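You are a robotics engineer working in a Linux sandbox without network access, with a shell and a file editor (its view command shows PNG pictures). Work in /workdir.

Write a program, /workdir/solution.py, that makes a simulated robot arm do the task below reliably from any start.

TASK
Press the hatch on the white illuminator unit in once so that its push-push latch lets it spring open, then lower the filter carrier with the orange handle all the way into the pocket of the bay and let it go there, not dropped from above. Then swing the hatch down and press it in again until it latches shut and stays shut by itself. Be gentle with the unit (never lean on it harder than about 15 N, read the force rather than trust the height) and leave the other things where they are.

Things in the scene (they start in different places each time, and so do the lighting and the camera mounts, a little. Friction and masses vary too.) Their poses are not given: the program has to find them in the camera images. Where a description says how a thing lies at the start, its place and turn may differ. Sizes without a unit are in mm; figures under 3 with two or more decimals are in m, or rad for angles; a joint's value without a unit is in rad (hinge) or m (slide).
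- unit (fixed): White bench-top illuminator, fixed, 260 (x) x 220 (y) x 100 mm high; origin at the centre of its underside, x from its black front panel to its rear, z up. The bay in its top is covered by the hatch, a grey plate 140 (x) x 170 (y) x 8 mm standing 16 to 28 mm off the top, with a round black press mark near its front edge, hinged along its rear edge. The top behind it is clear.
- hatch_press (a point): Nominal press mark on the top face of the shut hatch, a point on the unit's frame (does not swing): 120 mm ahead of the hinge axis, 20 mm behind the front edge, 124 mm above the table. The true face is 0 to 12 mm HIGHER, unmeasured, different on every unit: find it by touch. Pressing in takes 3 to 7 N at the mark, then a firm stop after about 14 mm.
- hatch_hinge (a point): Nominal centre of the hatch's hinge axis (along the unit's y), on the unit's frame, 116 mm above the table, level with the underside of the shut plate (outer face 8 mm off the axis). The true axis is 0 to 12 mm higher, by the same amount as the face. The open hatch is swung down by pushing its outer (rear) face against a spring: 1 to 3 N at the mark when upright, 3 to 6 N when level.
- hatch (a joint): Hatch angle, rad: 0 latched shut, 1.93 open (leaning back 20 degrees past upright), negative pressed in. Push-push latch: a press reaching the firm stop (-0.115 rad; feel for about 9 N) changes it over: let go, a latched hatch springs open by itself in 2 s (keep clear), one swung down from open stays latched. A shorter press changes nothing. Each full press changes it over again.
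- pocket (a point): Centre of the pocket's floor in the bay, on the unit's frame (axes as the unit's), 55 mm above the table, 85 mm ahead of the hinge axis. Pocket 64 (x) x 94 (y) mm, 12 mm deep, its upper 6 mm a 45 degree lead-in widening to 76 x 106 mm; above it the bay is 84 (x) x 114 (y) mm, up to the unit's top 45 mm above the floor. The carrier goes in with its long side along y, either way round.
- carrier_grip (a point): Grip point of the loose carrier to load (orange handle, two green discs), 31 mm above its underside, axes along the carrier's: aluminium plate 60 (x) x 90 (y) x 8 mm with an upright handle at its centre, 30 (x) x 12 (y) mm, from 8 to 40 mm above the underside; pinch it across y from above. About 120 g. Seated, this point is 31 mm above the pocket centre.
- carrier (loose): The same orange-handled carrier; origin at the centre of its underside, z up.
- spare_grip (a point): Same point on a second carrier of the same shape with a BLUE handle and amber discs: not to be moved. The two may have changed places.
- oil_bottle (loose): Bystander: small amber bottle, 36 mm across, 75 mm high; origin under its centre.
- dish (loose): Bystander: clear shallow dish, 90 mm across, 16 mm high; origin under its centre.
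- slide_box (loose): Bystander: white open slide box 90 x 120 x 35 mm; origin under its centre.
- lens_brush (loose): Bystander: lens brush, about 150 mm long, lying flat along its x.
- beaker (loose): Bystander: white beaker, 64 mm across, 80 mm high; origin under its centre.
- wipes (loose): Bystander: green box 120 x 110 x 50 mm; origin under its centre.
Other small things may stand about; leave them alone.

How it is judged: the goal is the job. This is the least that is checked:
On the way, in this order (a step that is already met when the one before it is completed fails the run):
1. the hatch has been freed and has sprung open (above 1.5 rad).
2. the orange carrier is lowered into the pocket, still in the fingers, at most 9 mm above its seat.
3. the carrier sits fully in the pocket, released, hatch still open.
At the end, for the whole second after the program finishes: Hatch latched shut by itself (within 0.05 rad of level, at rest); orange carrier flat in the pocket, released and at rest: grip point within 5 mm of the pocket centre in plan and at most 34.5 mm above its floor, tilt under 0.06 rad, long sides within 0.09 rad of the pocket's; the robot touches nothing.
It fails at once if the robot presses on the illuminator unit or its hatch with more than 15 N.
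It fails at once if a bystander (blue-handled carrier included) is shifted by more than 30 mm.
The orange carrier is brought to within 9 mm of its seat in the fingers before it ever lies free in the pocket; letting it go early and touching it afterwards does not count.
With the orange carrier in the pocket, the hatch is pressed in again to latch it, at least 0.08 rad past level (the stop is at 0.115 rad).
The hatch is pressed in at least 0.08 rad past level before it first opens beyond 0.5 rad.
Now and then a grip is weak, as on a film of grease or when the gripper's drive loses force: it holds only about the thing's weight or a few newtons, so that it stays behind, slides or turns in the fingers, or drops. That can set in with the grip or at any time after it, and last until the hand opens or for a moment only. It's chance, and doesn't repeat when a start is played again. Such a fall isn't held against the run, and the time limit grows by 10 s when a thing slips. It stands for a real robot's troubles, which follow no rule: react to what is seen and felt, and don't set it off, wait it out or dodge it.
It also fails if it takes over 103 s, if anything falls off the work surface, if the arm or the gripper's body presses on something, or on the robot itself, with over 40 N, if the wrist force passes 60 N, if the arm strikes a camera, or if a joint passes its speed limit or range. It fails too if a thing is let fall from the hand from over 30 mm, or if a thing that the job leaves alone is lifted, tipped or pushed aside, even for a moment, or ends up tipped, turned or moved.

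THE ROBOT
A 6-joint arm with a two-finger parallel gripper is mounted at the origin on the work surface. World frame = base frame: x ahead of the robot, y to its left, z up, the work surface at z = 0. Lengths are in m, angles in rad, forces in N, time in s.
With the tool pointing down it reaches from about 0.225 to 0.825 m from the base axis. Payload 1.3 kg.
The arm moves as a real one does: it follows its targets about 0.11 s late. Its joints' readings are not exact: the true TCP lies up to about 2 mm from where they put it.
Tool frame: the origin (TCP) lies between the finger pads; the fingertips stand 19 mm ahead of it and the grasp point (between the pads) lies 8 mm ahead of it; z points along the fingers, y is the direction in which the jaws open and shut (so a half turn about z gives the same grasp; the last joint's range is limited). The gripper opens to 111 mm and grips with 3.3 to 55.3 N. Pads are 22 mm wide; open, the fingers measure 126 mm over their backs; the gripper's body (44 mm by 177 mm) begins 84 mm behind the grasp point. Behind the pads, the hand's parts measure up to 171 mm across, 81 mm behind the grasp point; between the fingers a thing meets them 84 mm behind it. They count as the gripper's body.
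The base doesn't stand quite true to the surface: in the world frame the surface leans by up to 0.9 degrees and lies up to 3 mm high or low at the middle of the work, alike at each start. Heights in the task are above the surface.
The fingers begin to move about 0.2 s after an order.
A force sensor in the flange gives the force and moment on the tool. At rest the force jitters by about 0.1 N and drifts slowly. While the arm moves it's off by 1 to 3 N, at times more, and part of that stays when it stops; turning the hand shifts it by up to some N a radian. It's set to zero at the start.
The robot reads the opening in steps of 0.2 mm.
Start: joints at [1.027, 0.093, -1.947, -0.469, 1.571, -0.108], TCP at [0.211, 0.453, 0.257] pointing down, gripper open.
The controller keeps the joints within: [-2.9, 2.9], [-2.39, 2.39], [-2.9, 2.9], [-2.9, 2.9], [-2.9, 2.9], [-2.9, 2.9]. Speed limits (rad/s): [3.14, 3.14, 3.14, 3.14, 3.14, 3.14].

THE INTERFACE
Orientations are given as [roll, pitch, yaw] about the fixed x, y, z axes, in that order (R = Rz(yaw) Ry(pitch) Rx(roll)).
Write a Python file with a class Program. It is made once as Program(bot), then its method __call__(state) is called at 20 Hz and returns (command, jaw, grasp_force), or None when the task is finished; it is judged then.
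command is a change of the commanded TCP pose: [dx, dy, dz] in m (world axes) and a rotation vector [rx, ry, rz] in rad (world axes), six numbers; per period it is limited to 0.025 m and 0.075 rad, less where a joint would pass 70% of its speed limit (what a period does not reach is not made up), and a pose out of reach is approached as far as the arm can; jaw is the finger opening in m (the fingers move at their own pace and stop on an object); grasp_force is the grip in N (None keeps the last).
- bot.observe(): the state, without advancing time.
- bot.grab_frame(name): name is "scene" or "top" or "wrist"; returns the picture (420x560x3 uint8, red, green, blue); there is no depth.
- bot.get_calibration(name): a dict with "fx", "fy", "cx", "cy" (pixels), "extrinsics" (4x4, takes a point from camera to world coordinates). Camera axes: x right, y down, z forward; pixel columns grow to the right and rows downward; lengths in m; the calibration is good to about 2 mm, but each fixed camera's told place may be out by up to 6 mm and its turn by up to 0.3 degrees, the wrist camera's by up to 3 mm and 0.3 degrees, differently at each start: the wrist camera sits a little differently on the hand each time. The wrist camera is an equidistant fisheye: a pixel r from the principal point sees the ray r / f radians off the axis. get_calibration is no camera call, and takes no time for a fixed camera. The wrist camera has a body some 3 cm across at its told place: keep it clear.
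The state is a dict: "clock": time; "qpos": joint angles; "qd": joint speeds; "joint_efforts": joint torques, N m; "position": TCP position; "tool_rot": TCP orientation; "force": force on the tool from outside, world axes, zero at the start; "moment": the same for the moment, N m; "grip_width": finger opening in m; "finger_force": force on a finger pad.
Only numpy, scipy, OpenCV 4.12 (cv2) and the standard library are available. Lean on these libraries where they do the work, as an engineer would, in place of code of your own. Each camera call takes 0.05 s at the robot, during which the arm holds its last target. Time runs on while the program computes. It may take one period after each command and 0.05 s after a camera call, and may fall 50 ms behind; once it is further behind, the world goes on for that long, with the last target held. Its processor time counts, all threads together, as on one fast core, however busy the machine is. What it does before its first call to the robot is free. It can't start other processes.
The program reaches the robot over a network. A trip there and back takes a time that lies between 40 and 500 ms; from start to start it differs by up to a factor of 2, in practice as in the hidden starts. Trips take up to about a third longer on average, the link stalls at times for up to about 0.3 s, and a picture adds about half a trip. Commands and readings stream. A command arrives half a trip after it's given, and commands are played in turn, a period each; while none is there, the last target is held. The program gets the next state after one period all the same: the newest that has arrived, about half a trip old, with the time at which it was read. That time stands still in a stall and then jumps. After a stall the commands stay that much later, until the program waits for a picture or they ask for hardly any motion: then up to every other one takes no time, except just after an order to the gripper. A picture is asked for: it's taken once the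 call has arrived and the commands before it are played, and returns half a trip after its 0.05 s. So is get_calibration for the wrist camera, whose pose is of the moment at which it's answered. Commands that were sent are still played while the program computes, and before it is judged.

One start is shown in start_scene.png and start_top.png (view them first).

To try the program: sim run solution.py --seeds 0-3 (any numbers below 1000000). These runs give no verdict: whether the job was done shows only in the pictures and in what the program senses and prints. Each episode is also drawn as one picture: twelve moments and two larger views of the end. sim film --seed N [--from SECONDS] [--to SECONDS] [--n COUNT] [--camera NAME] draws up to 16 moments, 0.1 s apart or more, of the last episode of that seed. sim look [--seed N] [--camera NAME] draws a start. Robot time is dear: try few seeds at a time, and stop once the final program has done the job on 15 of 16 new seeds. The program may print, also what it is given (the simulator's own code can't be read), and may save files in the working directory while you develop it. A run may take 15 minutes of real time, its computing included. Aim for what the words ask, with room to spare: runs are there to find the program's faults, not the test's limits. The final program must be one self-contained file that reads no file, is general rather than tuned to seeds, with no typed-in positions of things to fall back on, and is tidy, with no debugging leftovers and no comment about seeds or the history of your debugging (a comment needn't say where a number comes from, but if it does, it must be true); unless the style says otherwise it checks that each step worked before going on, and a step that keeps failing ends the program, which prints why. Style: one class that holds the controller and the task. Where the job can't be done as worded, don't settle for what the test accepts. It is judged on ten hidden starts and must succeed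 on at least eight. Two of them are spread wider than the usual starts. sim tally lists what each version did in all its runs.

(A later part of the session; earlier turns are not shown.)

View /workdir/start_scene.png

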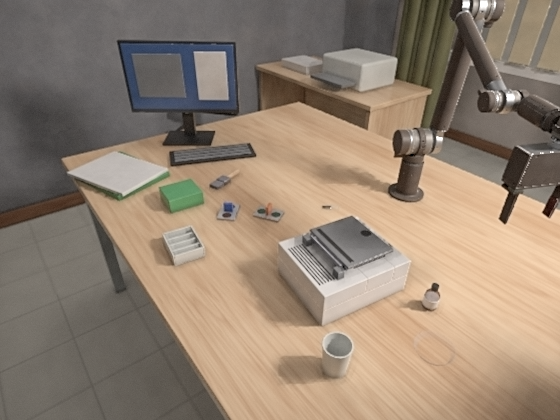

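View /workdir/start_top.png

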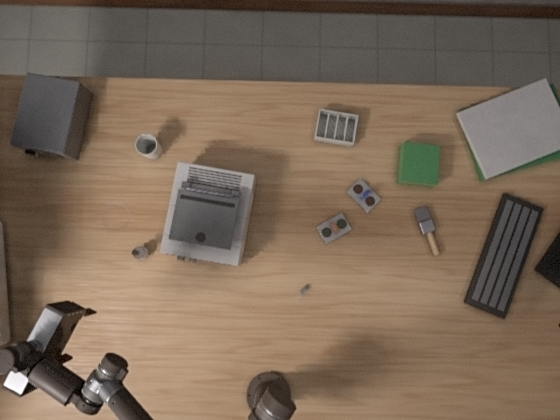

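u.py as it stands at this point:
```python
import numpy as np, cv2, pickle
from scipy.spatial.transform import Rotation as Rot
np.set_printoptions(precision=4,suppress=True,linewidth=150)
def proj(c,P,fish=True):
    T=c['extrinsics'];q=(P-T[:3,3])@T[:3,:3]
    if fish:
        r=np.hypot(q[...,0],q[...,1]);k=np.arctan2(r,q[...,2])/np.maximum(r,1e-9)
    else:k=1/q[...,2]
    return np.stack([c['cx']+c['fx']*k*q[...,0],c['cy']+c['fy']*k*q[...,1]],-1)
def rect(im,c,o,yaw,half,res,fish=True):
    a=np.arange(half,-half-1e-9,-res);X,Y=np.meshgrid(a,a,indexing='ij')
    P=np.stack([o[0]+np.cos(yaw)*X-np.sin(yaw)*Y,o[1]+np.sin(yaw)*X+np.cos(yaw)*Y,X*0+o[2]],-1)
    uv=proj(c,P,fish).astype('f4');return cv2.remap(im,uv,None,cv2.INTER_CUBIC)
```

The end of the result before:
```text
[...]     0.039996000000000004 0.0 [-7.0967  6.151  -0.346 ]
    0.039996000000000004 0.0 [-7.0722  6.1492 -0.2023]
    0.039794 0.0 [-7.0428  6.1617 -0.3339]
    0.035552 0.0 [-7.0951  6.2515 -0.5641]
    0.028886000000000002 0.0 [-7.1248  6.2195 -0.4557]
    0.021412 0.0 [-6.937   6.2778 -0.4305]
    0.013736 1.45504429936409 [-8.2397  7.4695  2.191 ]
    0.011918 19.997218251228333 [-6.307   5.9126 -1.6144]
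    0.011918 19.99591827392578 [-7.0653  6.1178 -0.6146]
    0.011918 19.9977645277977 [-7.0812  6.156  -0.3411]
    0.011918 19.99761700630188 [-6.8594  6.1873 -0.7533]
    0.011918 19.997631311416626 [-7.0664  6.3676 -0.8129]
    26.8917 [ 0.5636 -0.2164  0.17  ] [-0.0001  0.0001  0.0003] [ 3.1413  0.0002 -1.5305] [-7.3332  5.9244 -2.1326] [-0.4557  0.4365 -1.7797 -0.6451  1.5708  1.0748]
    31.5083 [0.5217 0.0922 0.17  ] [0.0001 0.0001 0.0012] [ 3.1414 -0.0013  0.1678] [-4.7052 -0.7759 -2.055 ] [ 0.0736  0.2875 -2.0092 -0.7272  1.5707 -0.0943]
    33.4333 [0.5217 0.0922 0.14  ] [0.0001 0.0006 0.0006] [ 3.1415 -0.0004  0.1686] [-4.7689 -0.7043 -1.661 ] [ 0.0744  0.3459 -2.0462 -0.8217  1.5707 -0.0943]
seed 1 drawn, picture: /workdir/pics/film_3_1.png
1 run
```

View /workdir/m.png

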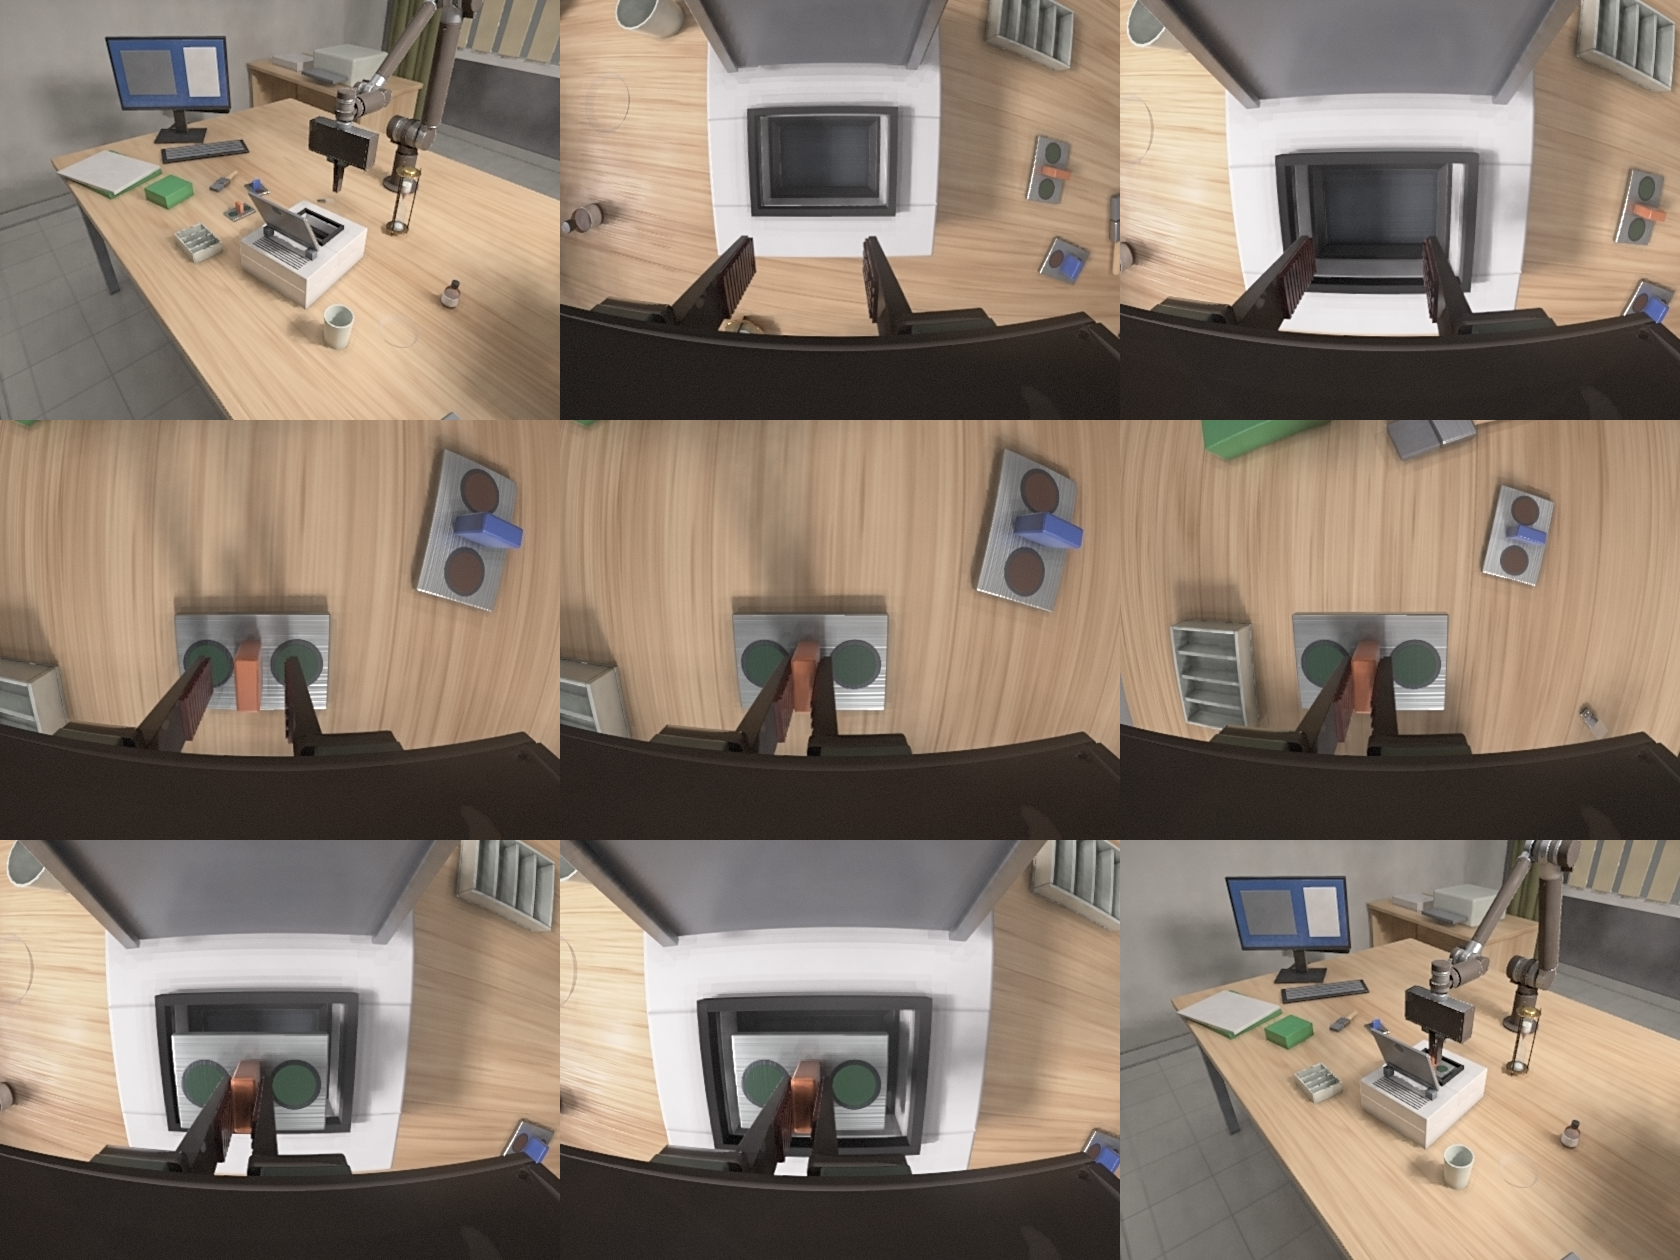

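```bash
cd /workdir; cat >> u.py <<'E'
from scipy.optimize import least_squares
from scipy.ndimage import map_coordinates
def box(cx,lx,ly,z,n=12,m=.85):
    t=np.linspace(-m,m,n);o=[]
    for s in (1,-1):
        o+=[(cx+s*lx/2,u*ly/2,z,s,0,0) for u in t]+[(cx+u*lx/2,s*ly/2,z,0,s,0) for u in t]
    return np.array(o)
def ring(cx,cy,r,z,n=24):
    a=np.arange(n)*2*np.pi/n;return np.c_[cx+r*np.cos(a),cy+r*np.sin(a),a*0+z,np.cos(a),np.sin(a),a*0]
def place(x,M):
    R=Rot.from_euler('xyz',x[3:6]).as_matrix();return M[:,:3]@R.T+x[:3],M[:,3:]@R.T
def fit(views,M,x,free,sign=1,ch=2,radii=(10,5,3),ext=None):
    x=np.array(x,float)
    for r in radii:
        obs=[]
        for im,c in views:
            g=cv2.GaussianBlur(im[...,ch].astype('f4'),(0,0),.7)
            P,N=place(x,M);uv=proj(c,P);t=proj(c,P+1e-4*np.cross(N,[0,0,1]))-uv;n=t[:,::-1]*[1,-1];n/=np.linalg.norm(n,axis=1)[:,None]
            n*=np.sign(((proj(c,P+1e-4*N)-uv)*n).sum(1))[:,None]
            s=np.arange(-r,r+.01,.1);q=uv[:,None]+s[:,None]*n[:,None]
            v=map_coordinates(g,[q[...,1],q[...,0]],order=3,mode='nearest');d=sign*np.gradient(v,axis=1)*10
            k=d.argmax(1);ok=(d.max(1)>4)&(k>0)&(k<len(s)-1)
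            obs.append((c,ok,(uv+s[k,None]*n)[ok],n[ok]))
        def res(y):
            z=x.copy();z[free]=y;P,_=place(z,M)
            return np.concatenate([((proj(c,P[ok])-e)*n).sum(1) for c,ok,e,n in obs])
        o=least_squares(res,x[free],loss='cauchy',f_scale=r/8);x[free]=o.x
    return x,np.mean(abs(o.fun)<.6),np.median(abs(o.fun)),np.median(o.fun)
E
cat > a.py <<'E'
from u import *
D,_=pickle.load(open('d/p2.pkl','rb'));E,_=pickle.load(open('d/p3.pkl','rb'))
print(D[1][1]['fx'],E[1][1]['fx'])
H=box(.05,.14,.17,0);H=H[H[:,3]<.5];MK=np.r_[ring(0,0,.014,0),box(.102,.012,.152,0)[lambda:0] if 0 else ring(0,0,.014,0)]
for v in ([1],[2],[3],[1,2],[1,3]):
  vs=[D[i][:2] for i in v]
  print(v,'hatch',*fit(vs,box(.05,.14,.17,0)[box(.05,.14,.17,0)[:,3]<.5],[.488,.0864,.128,0,0,.168],[0,1,2,5]))
  print(v,'unit',*fit(vs,box(.07,.26,.22,0),[.488,.0864,.1,0,0,.168],[0,1,2,5],-1))
  print(v,'unit',*fit(vs,box(.07,.26,.22,0),[.488,.0864,.1,0,0,.168],[0,1,2,3,4,5],-1))
  print(v,'mark',*fit(vs,ring(0,0,.014,0),[.488,.0864,.13,0,0,.168],[0,1]))
C=np.r_[ring(0,.026,.015,.008),ring(0,-.026,.015,.008)]
for n,vs in [('5',[D[5]]),('6',[D[6]]),('7',[D[7]]),('56',D[5:7]),('67',D[6:8]),('e3',[E[3]]),('e4',[E[4]]),('7e3',[D[7],E[3]])]:
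  print(n,*fit([v[:2] for v in vs],C,[.5636,-.2164,0,0,0,-1.53],[0,1,2,5],ch=0))
o=[rect(*E[1][:2],[.5217,.0922,.1],.168,.1,.00025),rect(*E[2][:2],[.5217,.0922,.1],.168,.1,.00025)]
o2=[rect(*E[1][:2],[.5217,.0922,.06],.168,.1,.00025),rect(*E[6][:2],[.5217,.0922,.141],.168,.1,.00025)]
cv2.imwrite('m.png',(255*(np.vstack([np.hstack(o),np.hstack(o2)])[...,::-1]/255)**.7).astype('u1'))
E
python3 a.py
```

View /workdir/m.png

```text
325.19226210127806 325.19226210127806
[1] hatch [0.488  0.0859 0.1275 0.     0.     0.1695] 1.0 0.09112472345442764 -0.014117362145214295
[1] unit [0.4874 0.0878 0.0977 0.     0.     0.1682] 0.9583333333333334 0.11196535422506246 0.010852570043621675
[1] unit [ 0.4873  0.0876  0.0975  0.0072 -0.0031  0.168 ] 1.0 0.10804839205321984 0.012841811989384007
[1] mark [0.4879 0.0864 0.13   0.     0.     0.168 ] 1.0 0.08532868071070734 0.04746754104775436
[2] hatch [0.4883 0.0861 0.1275 0.     0.     0.1701] 0.9142857142857143 0.1168223288716882 -0.00788310445790026
[2] unit [0.4876 0.0877 0.0982 0.     0.     0.1682] 0.9428571428571428 0.16372707408487663 -0.007776569362682588
[2] unit [ 0.4874  0.0873  0.0978  0.0104 -0.0036  0.1676] 0.9142857142857143 0.09273838260727803 0.01120121715765496
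[2] mark [0.4882 0.0861 0.13   0.     0.     0.168 ] 1.0 0.09800397747081704 0.002540792997389467
[3] hatch [0.4886 0.0863 0.1278 0.     0.     0.1695] 0.8823529411764706 0.15536973329698803 0.0007717141054085974
[3] unit [0.488  0.0878 0.0987 0.     0.     0.1687] 0.9393939393939394 0.19180169288425883 0.01310625384713569
[3] unit [ 0.4847  0.0818  0.0979  0.0988 -0.0058  0.1673] 0.8709677419354839 0.11252275795085091 0.007336995735022873
[3] mark [0.4885 0.0861 0.13   0.     0.     0.168 ] 0.8571428571428571 0.10575600160851828 0.015236034262989544
[1, 2] hatch [0.4882 0.086  0.1273 0.     0.     0.1696] 0.9848484848484849 0.1056496111703055 -0.011979695955921889
[1, 2] unit [0.4874 0.0878 0.098  0.     0.     0.1681] 0.9634146341463414 0.13553423582409405 0.009543545028314525
[1, 2] unit [ 0.4874  0.0874  0.0977  0.0081 -0.0031  0.1679] 0.963855421686747 0.1030939991996399 -0.0037754155905384843
[1, 2] mark [0.4881 0.0862 0.13   0.     0.     0.168 ] 1.0 0.10934719896723777 0.01317075268581935
[1, 3] hatch [0.4883 0.0862 0.1276 0.     0.     0.1692] 0.9538461538461539 0.29228837383743284 -0.07641200688097137
[1, 3] unit [0.4875 0.0878 0.0983 0.     0.     0.1683] 0.9382716049382716 0.21249411753338138 0.07321143517553486
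[1, 3] unit [ 0.4874  0.0873  0.098   0.0097 -0.004   0.1676] 0.9876543209876543 0.11438594439010573 0.036668354153777706
[1, 3] mark [0.4883 0.0863 0.13   0.     0.     0.168 ] 0.9333333333333333 0.24041916277264613 0.10937463255125812
5 [ 0.5605 -0.2162  0.0012  0.      0.     -1.5256] 0.9375 0.1174636644149139 -0.06063353241356622
6 [ 0.5611 -0.2162  0.0007  0.      0.     -1.5238] 1.0 0.17987579208605078 -0.10338252023427293
7 [ 0.5635 -0.2165  0.0009  0.      0.     -1.5227] 0.8541666666666666 0.22543397444824265 -0.21698366644913542
56 [ 0.5606 -0.2162 -0.0001  0.      0.     -1.5242] 0.9021739130434783 0.19566291833030314 -0.10195972569150763
67 [ 0.5626 -0.2167  0.0037  0.      0.     -1.5394] 0.5714285714285714 0.48091331939358817 -0.02090972450844611
e3 [ 0.5635 -0.2168 -0.0004  0.      0.     -1.5228] 0.8 0.3238139369788171 -0.3238139369788171
e4 [ 0.5646 -0.217   0.0007  0.      0.     -1.5297] 0.7 0.3141188339234746 -0.3019232581034874
7e3 [ 0.5635 -0.2166 -0.0002  0.      0.     -1.5251] 0.6363636363636364 0.30733327098576396 -0.29195631026404517
```

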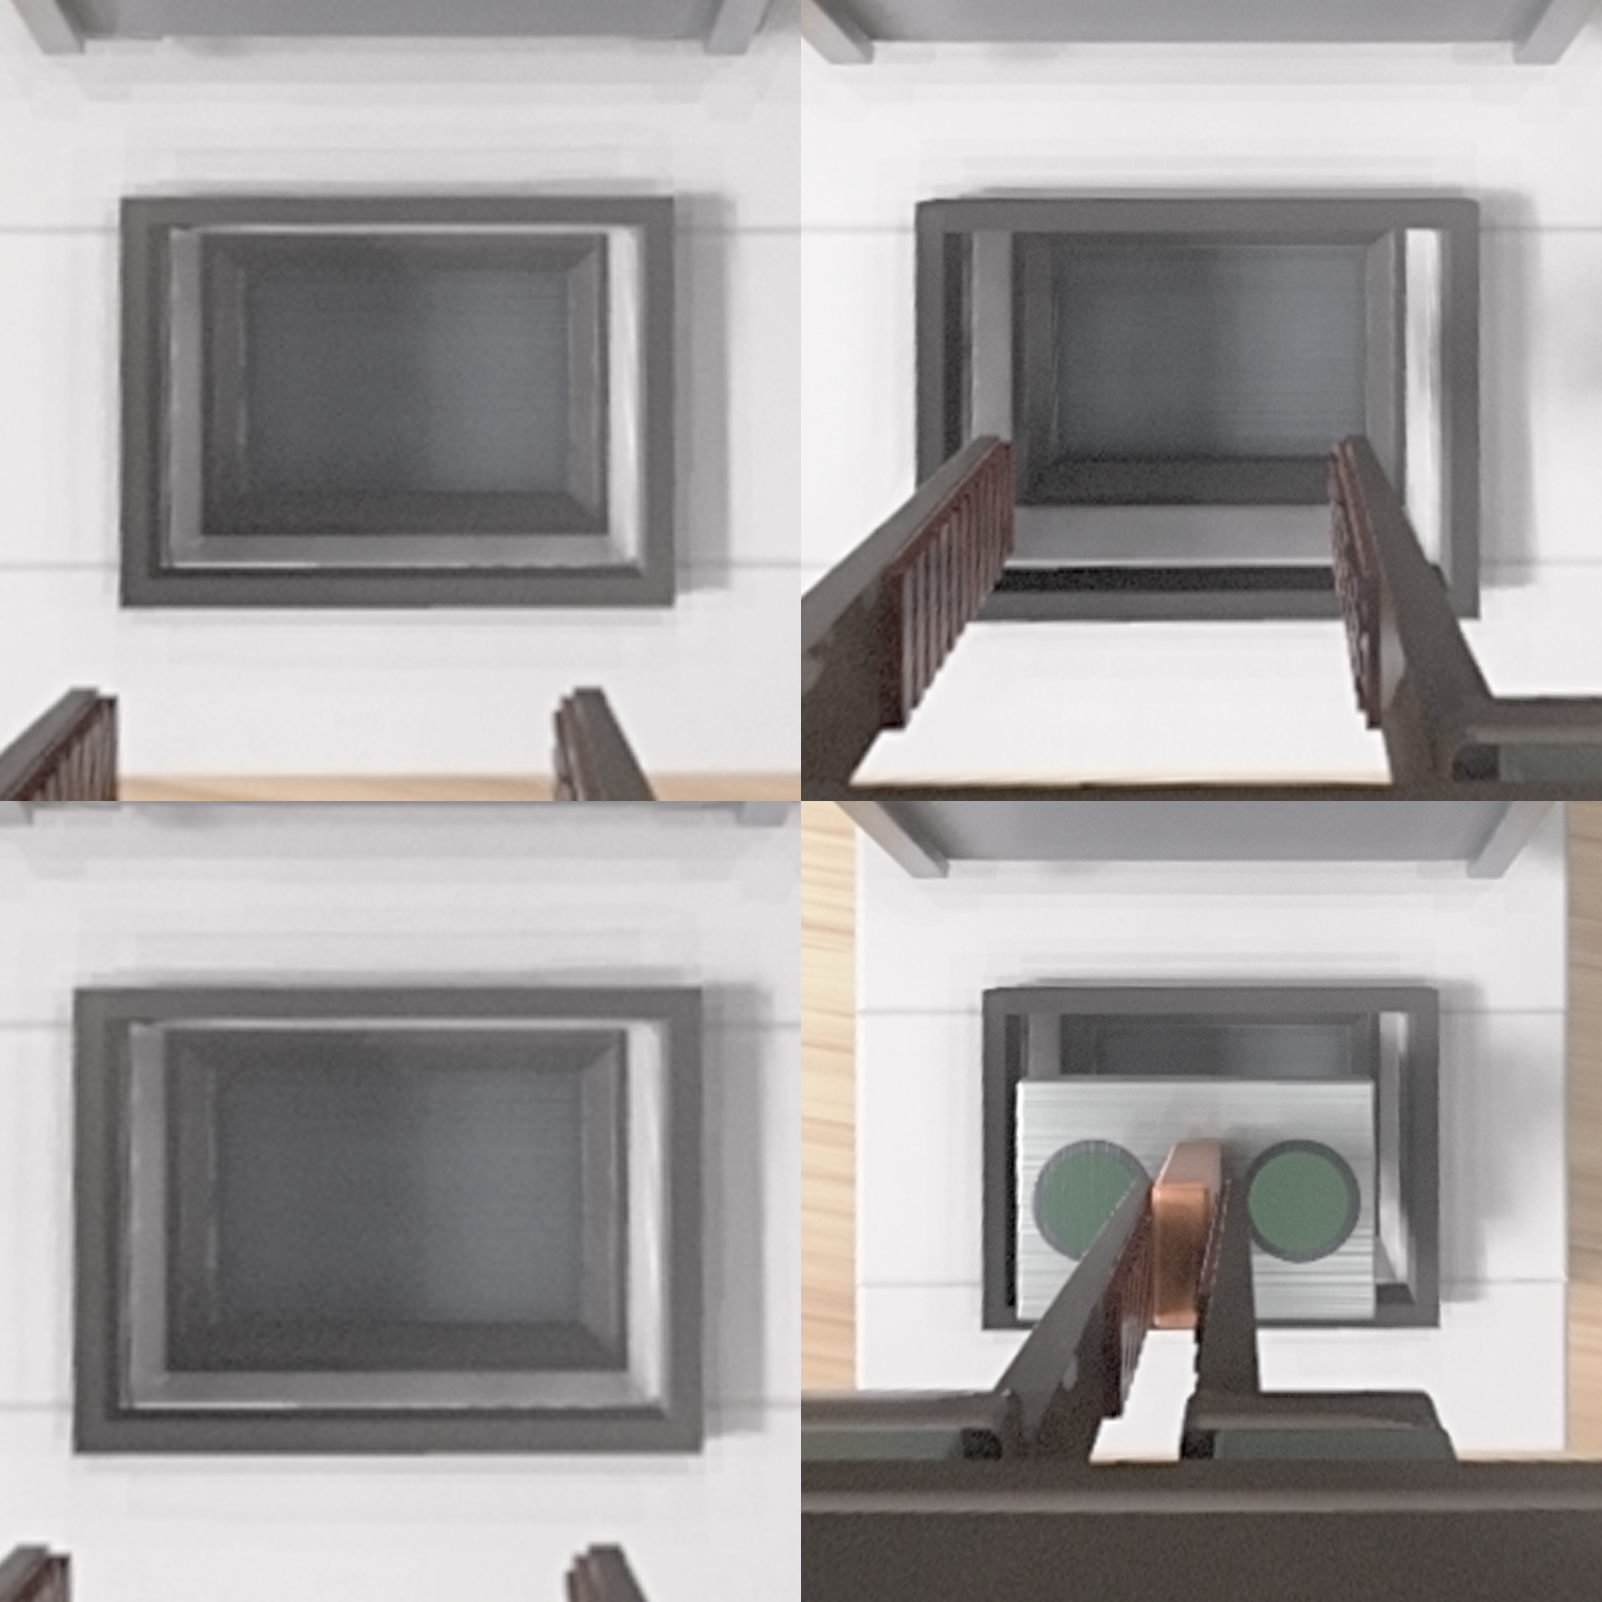

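```bash
cd /workdir; cat > a.py <<'E'
from u import *
D,l1=pickle.load(open('d/p2.pkl','rb'));E,l2=pickle.load(open('d/p3.pkl','rb'))
for ch in range(3):
  vs=[D[1][:2]];H=box(.05,.14,.17,0)
  print(ch,'hatch',*fit(vs,H[H[:,3]<.5],[.488,.0864,.128,0,0,.168],[0,1,2,5],ch=ch))
  print(ch,'mark',*fit(vs,ring(0,0,.014,0),[.488,.0864,.1275,0,0,.168],[0,1],ch=ch))
  print(ch,'bar',*fit(vs,box(.102,.012,.152,0),[.488,.0864,.1275,0,0,.168],[0,1,2,5],ch=ch,radii=(4,3)))
for lx,ly in [(.098,.134),(.1,.136),(.1,.134),(.096,.132)]:
  for v in (1,2,6,7):
    print(lx,ly,v,*fit([E[v][:2]],box(0,lx,ly,0),[.5217,.0922,.11,0,0,.168],[0,1,2,5],ch=1))
for r in (.015,.0153,.0155):
  C=np.r_[ring(0,.026,r,.008),ring(0,-.026,r,.008)]
  for n,vs in [('5',[D[5]]),('7',[D[7]]),('e3',[E[3]]),('e4',[E[4]])]:
    print(r,n,*fit([v[:2] for v in vs],C,[.5636,-.2164,0,0,0,-1.53],[0,1,2,4,5],ch=1))
P=box(0,.06,.09,.008)
print('plate',*fit([E[6][:2]],P,[.5217,.0922,.133,0,0,.168],[0,1,2,5],-1,ch=1,radii=(6,3)))
print('discs',*fit([E[6][:2]],C,[.5217,.0922,.133,0,0,.168],[0,1,2,5],1,ch=1,radii=(6,3)))
print('discs',*fit([E[6][:2]],C,[.5217,.0922,.133,0,0,.168],[0,1,2,4,5],1,ch=1,radii=(6,3)))
# planar kinematics
S=[s[0] for s in l1+l2];q=np.array([s['qpos'] for s in S]);p=np.array([s['position'] for s in S])
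r=p[:,0]*np.cos(q[:,0])+p[:,1]*np.sin(q[:,0]);a=q[:,1];b=q[:,1]-q[:,2]
A=np.c_[np.sin(a),np.cos(a),np.sin(b),np.cos(b),a*0+1]
print(np.linalg.lstsq(A,np.c_[r,p[:,2]],rcond=None)[:2])
E
python3 a.py; for s in $(seq 10 21); do sim look --seed $s --camera scene >/dev/null; done; python3 -c "
import cv2,numpy as np
im=[cv2.imread(f'pics/look_{i}.png') for i in range(11,23)]
cv2.imwrite('m.png',np.vstack([np.hstack(im[i*3:i*3+3]) for i in range(4)]))"
```

View /workdir/m.png

```text
0 hatch [0.4881 0.0859 0.1275 0.     0.     0.1693] 1.0 0.08779925070708765 0.0066374349772194575
0 mark [0.4874 0.0863 0.1275 0.     0.     0.168 ] 1.0 0.0963673926323027 -0.0800381799955312
0 bar [0.4864 0.0865 0.125  0.     0.     0.1663] 1.0 0.07423762357576297 0.01623363142740012
1 hatch [0.488  0.086  0.1275 0.     0.     0.1692] 1.0 0.09365068353098913 -0.004714358326387988
1 mark [0.4874 0.0864 0.1275 0.     0.     0.168 ] 1.0 0.08982642240179008 -0.07245679438543512
1 bar [0.4864 0.0865 0.125  0.     0.     0.1666] 1.0 0.08775467539831781 0.007875684862943426
2 hatch [0.488  0.0859 0.1275 0.     0.     0.1695] 1.0 0.09112472345442764 -0.014117362145214295
2 mark [0.4874 0.0863 0.1275 0.     0.     0.168 ] 1.0 0.10290543554250234 -0.08116831296023667
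2 bar [0.4864 0.0866 0.125  0.     0.     0.1662] 1.0 0.07399238777522847 0.0002459569873650813
0.098 0.134 1 [0.523  0.0927 0.1103 0.     0.     0.1688] 0.75 0.1458023766872808 -0.041719479442938696
0.098 0.134 2 [0.524  0.0928 0.1109 0.     0.     0.1684] 0.918918918918919 0.13652528529263463 0.03455845300690769
0.098 0.134 6 [0.524  0.0927 0.1107 0.     0.     0.1682] 0.8571428571428571 0.10045293679134959 -0.03335078325220071
0.098 0.134 7 [0.5244 0.0927 0.1114 0.     0.     0.1685] 0.9487179487179487 0.08526756668989058 -0.020726843434099057
0.1 0.136 1 [0.5222 0.0928 0.1062 0.     0.     0.1689] 0.75 0.16190628575347635 -0.1030612988391695
0.1 0.136 2 [0.5228 0.0928 0.1079 0.     0.     0.1683] 0.7777777777777778 0.14978310409573153 0.03502132271980537
0.1 0.136 6 [0.5228 0.0928 0.1076 0.     0.     0.168 ] 0.8222222222222222 0.07408833120921854 -0.02507020867960113
0.1 0.136 7 [0.5231 0.0928 0.1088 0.     0.     0.1684] 0.8571428571428571 0.12221163699779872 -0.02189907340807684
0.1 0.134 1 [0.5222 0.0926 0.1097 0.     0.     0.1683] 1.0 0.09732189881448822 -0.003633952655330646
0.1 0.134 2 [0.523  0.0926 0.1112 0.     0.     0.1688] 0.9534883720930233 0.1565004832950963 -0.042593233198742
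0.1 0.134 6 [0.523  0.0926 0.1108 0.     0.     0.168 ] 0.9111111111111111 0.13419013100455301 -0.01527275265636099
0.1 0.134 7 [0.5234 0.0926 0.1114 0.     0.     0.1686] 0.8837209302325582 0.10899075801952052 -0.011115402164606842
0.096 0.132 1 [0.5218 0.0922 0.1145 0.     0.     0.169 ] 0.75 0.1399466543271662 -0.05971016279067973
0.096 0.132 2 [0.5253 0.0927 0.1139 0.     0.     0.1685] 0.8918918918918919 0.10836792590688403 0.005911424190820181
0.096 0.132 6 [0.5253 0.0927 0.1136 0.     0.     0.1683] 0.9230769230769231 0.10481673908884855 0.01078526584049825
0.096 0.132 7 [0.5256 0.0927 0.114  0.     0.     0.1688] 0.9473684210526315 0.11655590499196042 -0.02141648345306334
0.015 5 [ 0.5605 -0.2159  0.0012  0.      0.0344 -1.525 ] 0.9583333333333334 0.14573605778065488 -0.06928408467176225
0.015 7 [ 0.5635 -0.2156  0.0001  0.      0.106  -1.5251] 0.9583333333333334 0.10058909704688856 -0.06382324403371153
0.015 e3 [ 0.5636 -0.2159 -0.0008  0.      0.0821 -1.5238] 0.9 0.20665069286764695 -0.07832032172642212
0.015 e4 [ 0.5646 -0.2162 -0.0001  0.      0.0716 -1.5281] 0.875 0.17648573265504192 -0.0773362649022265
0.0153 5 [ 0.5601 -0.2161 -0.0016  0.     -0.0052 -1.5258] 0.9375 0.08713254980936774 0.05234560380541102
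0.0153 7 [ 0.5636 -0.2158 -0.0013  0.      0.0231 -1.525 ] 1.0 0.08691600785558626 -0.0031754485992811785
0.0153 e3 [ 0.5636 -0.216  -0.0019  0.      0.0144 -1.5241] 0.975 0.14885535531606175 -0.03791593476953134
0.0153 e4 [ 0.5647 -0.2161 -0.0011  0.      0.0275 -1.5274] 0.95 0.11412650724782604 -0.017426140181797514
0.0155 5 [ 0.5599 -0.2169 -0.003   0.     -0.1197 -1.5259] 0.9166666666666666 0.12760112440331728 0.08123816363216298
0.0155 7 [ 0.5637 -0.2159 -0.0021  0.     -0.0254 -1.5241] 0.9583333333333334 0.10319573818715977 0.0694280655986545
0.0155 e3 [ 0.5636 -0.216  -0.0024  0.     -0.0216 -1.5235] 0.9 0.15912839625510805 0.09206008646230651
0.0155 e4 [ 0.5647 -0.216  -0.0017  0.     -0.0036 -1.5269] 0.9024390243902439 0.10643723396592852 0.0036711005224556864
plate [0.5209 0.0938 0.1314 0.     0.     0.1713] 0.8780487804878049 0.19566270602171001 0.03762445436235803
discs [0.5209 0.0935 0.1315 0.     0.     0.1701] 0.9024390243902439 0.1703745193616219 -0.08073313624232854
discs [0.5207 0.0935 0.1313 0.     0.0198 0.1705] 0.8780487804878049 0.12385573395415524 0.030679755396986735
(array([[ 0.4163,  0.0043],
       [ 0.0168,  0.4233],
       [ 0.3289, -0.0063],
       [ 0.0051,  0.3411],
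       [ 0.1501, -0.005 ]]), array([0.0013, 0.0007]))
```

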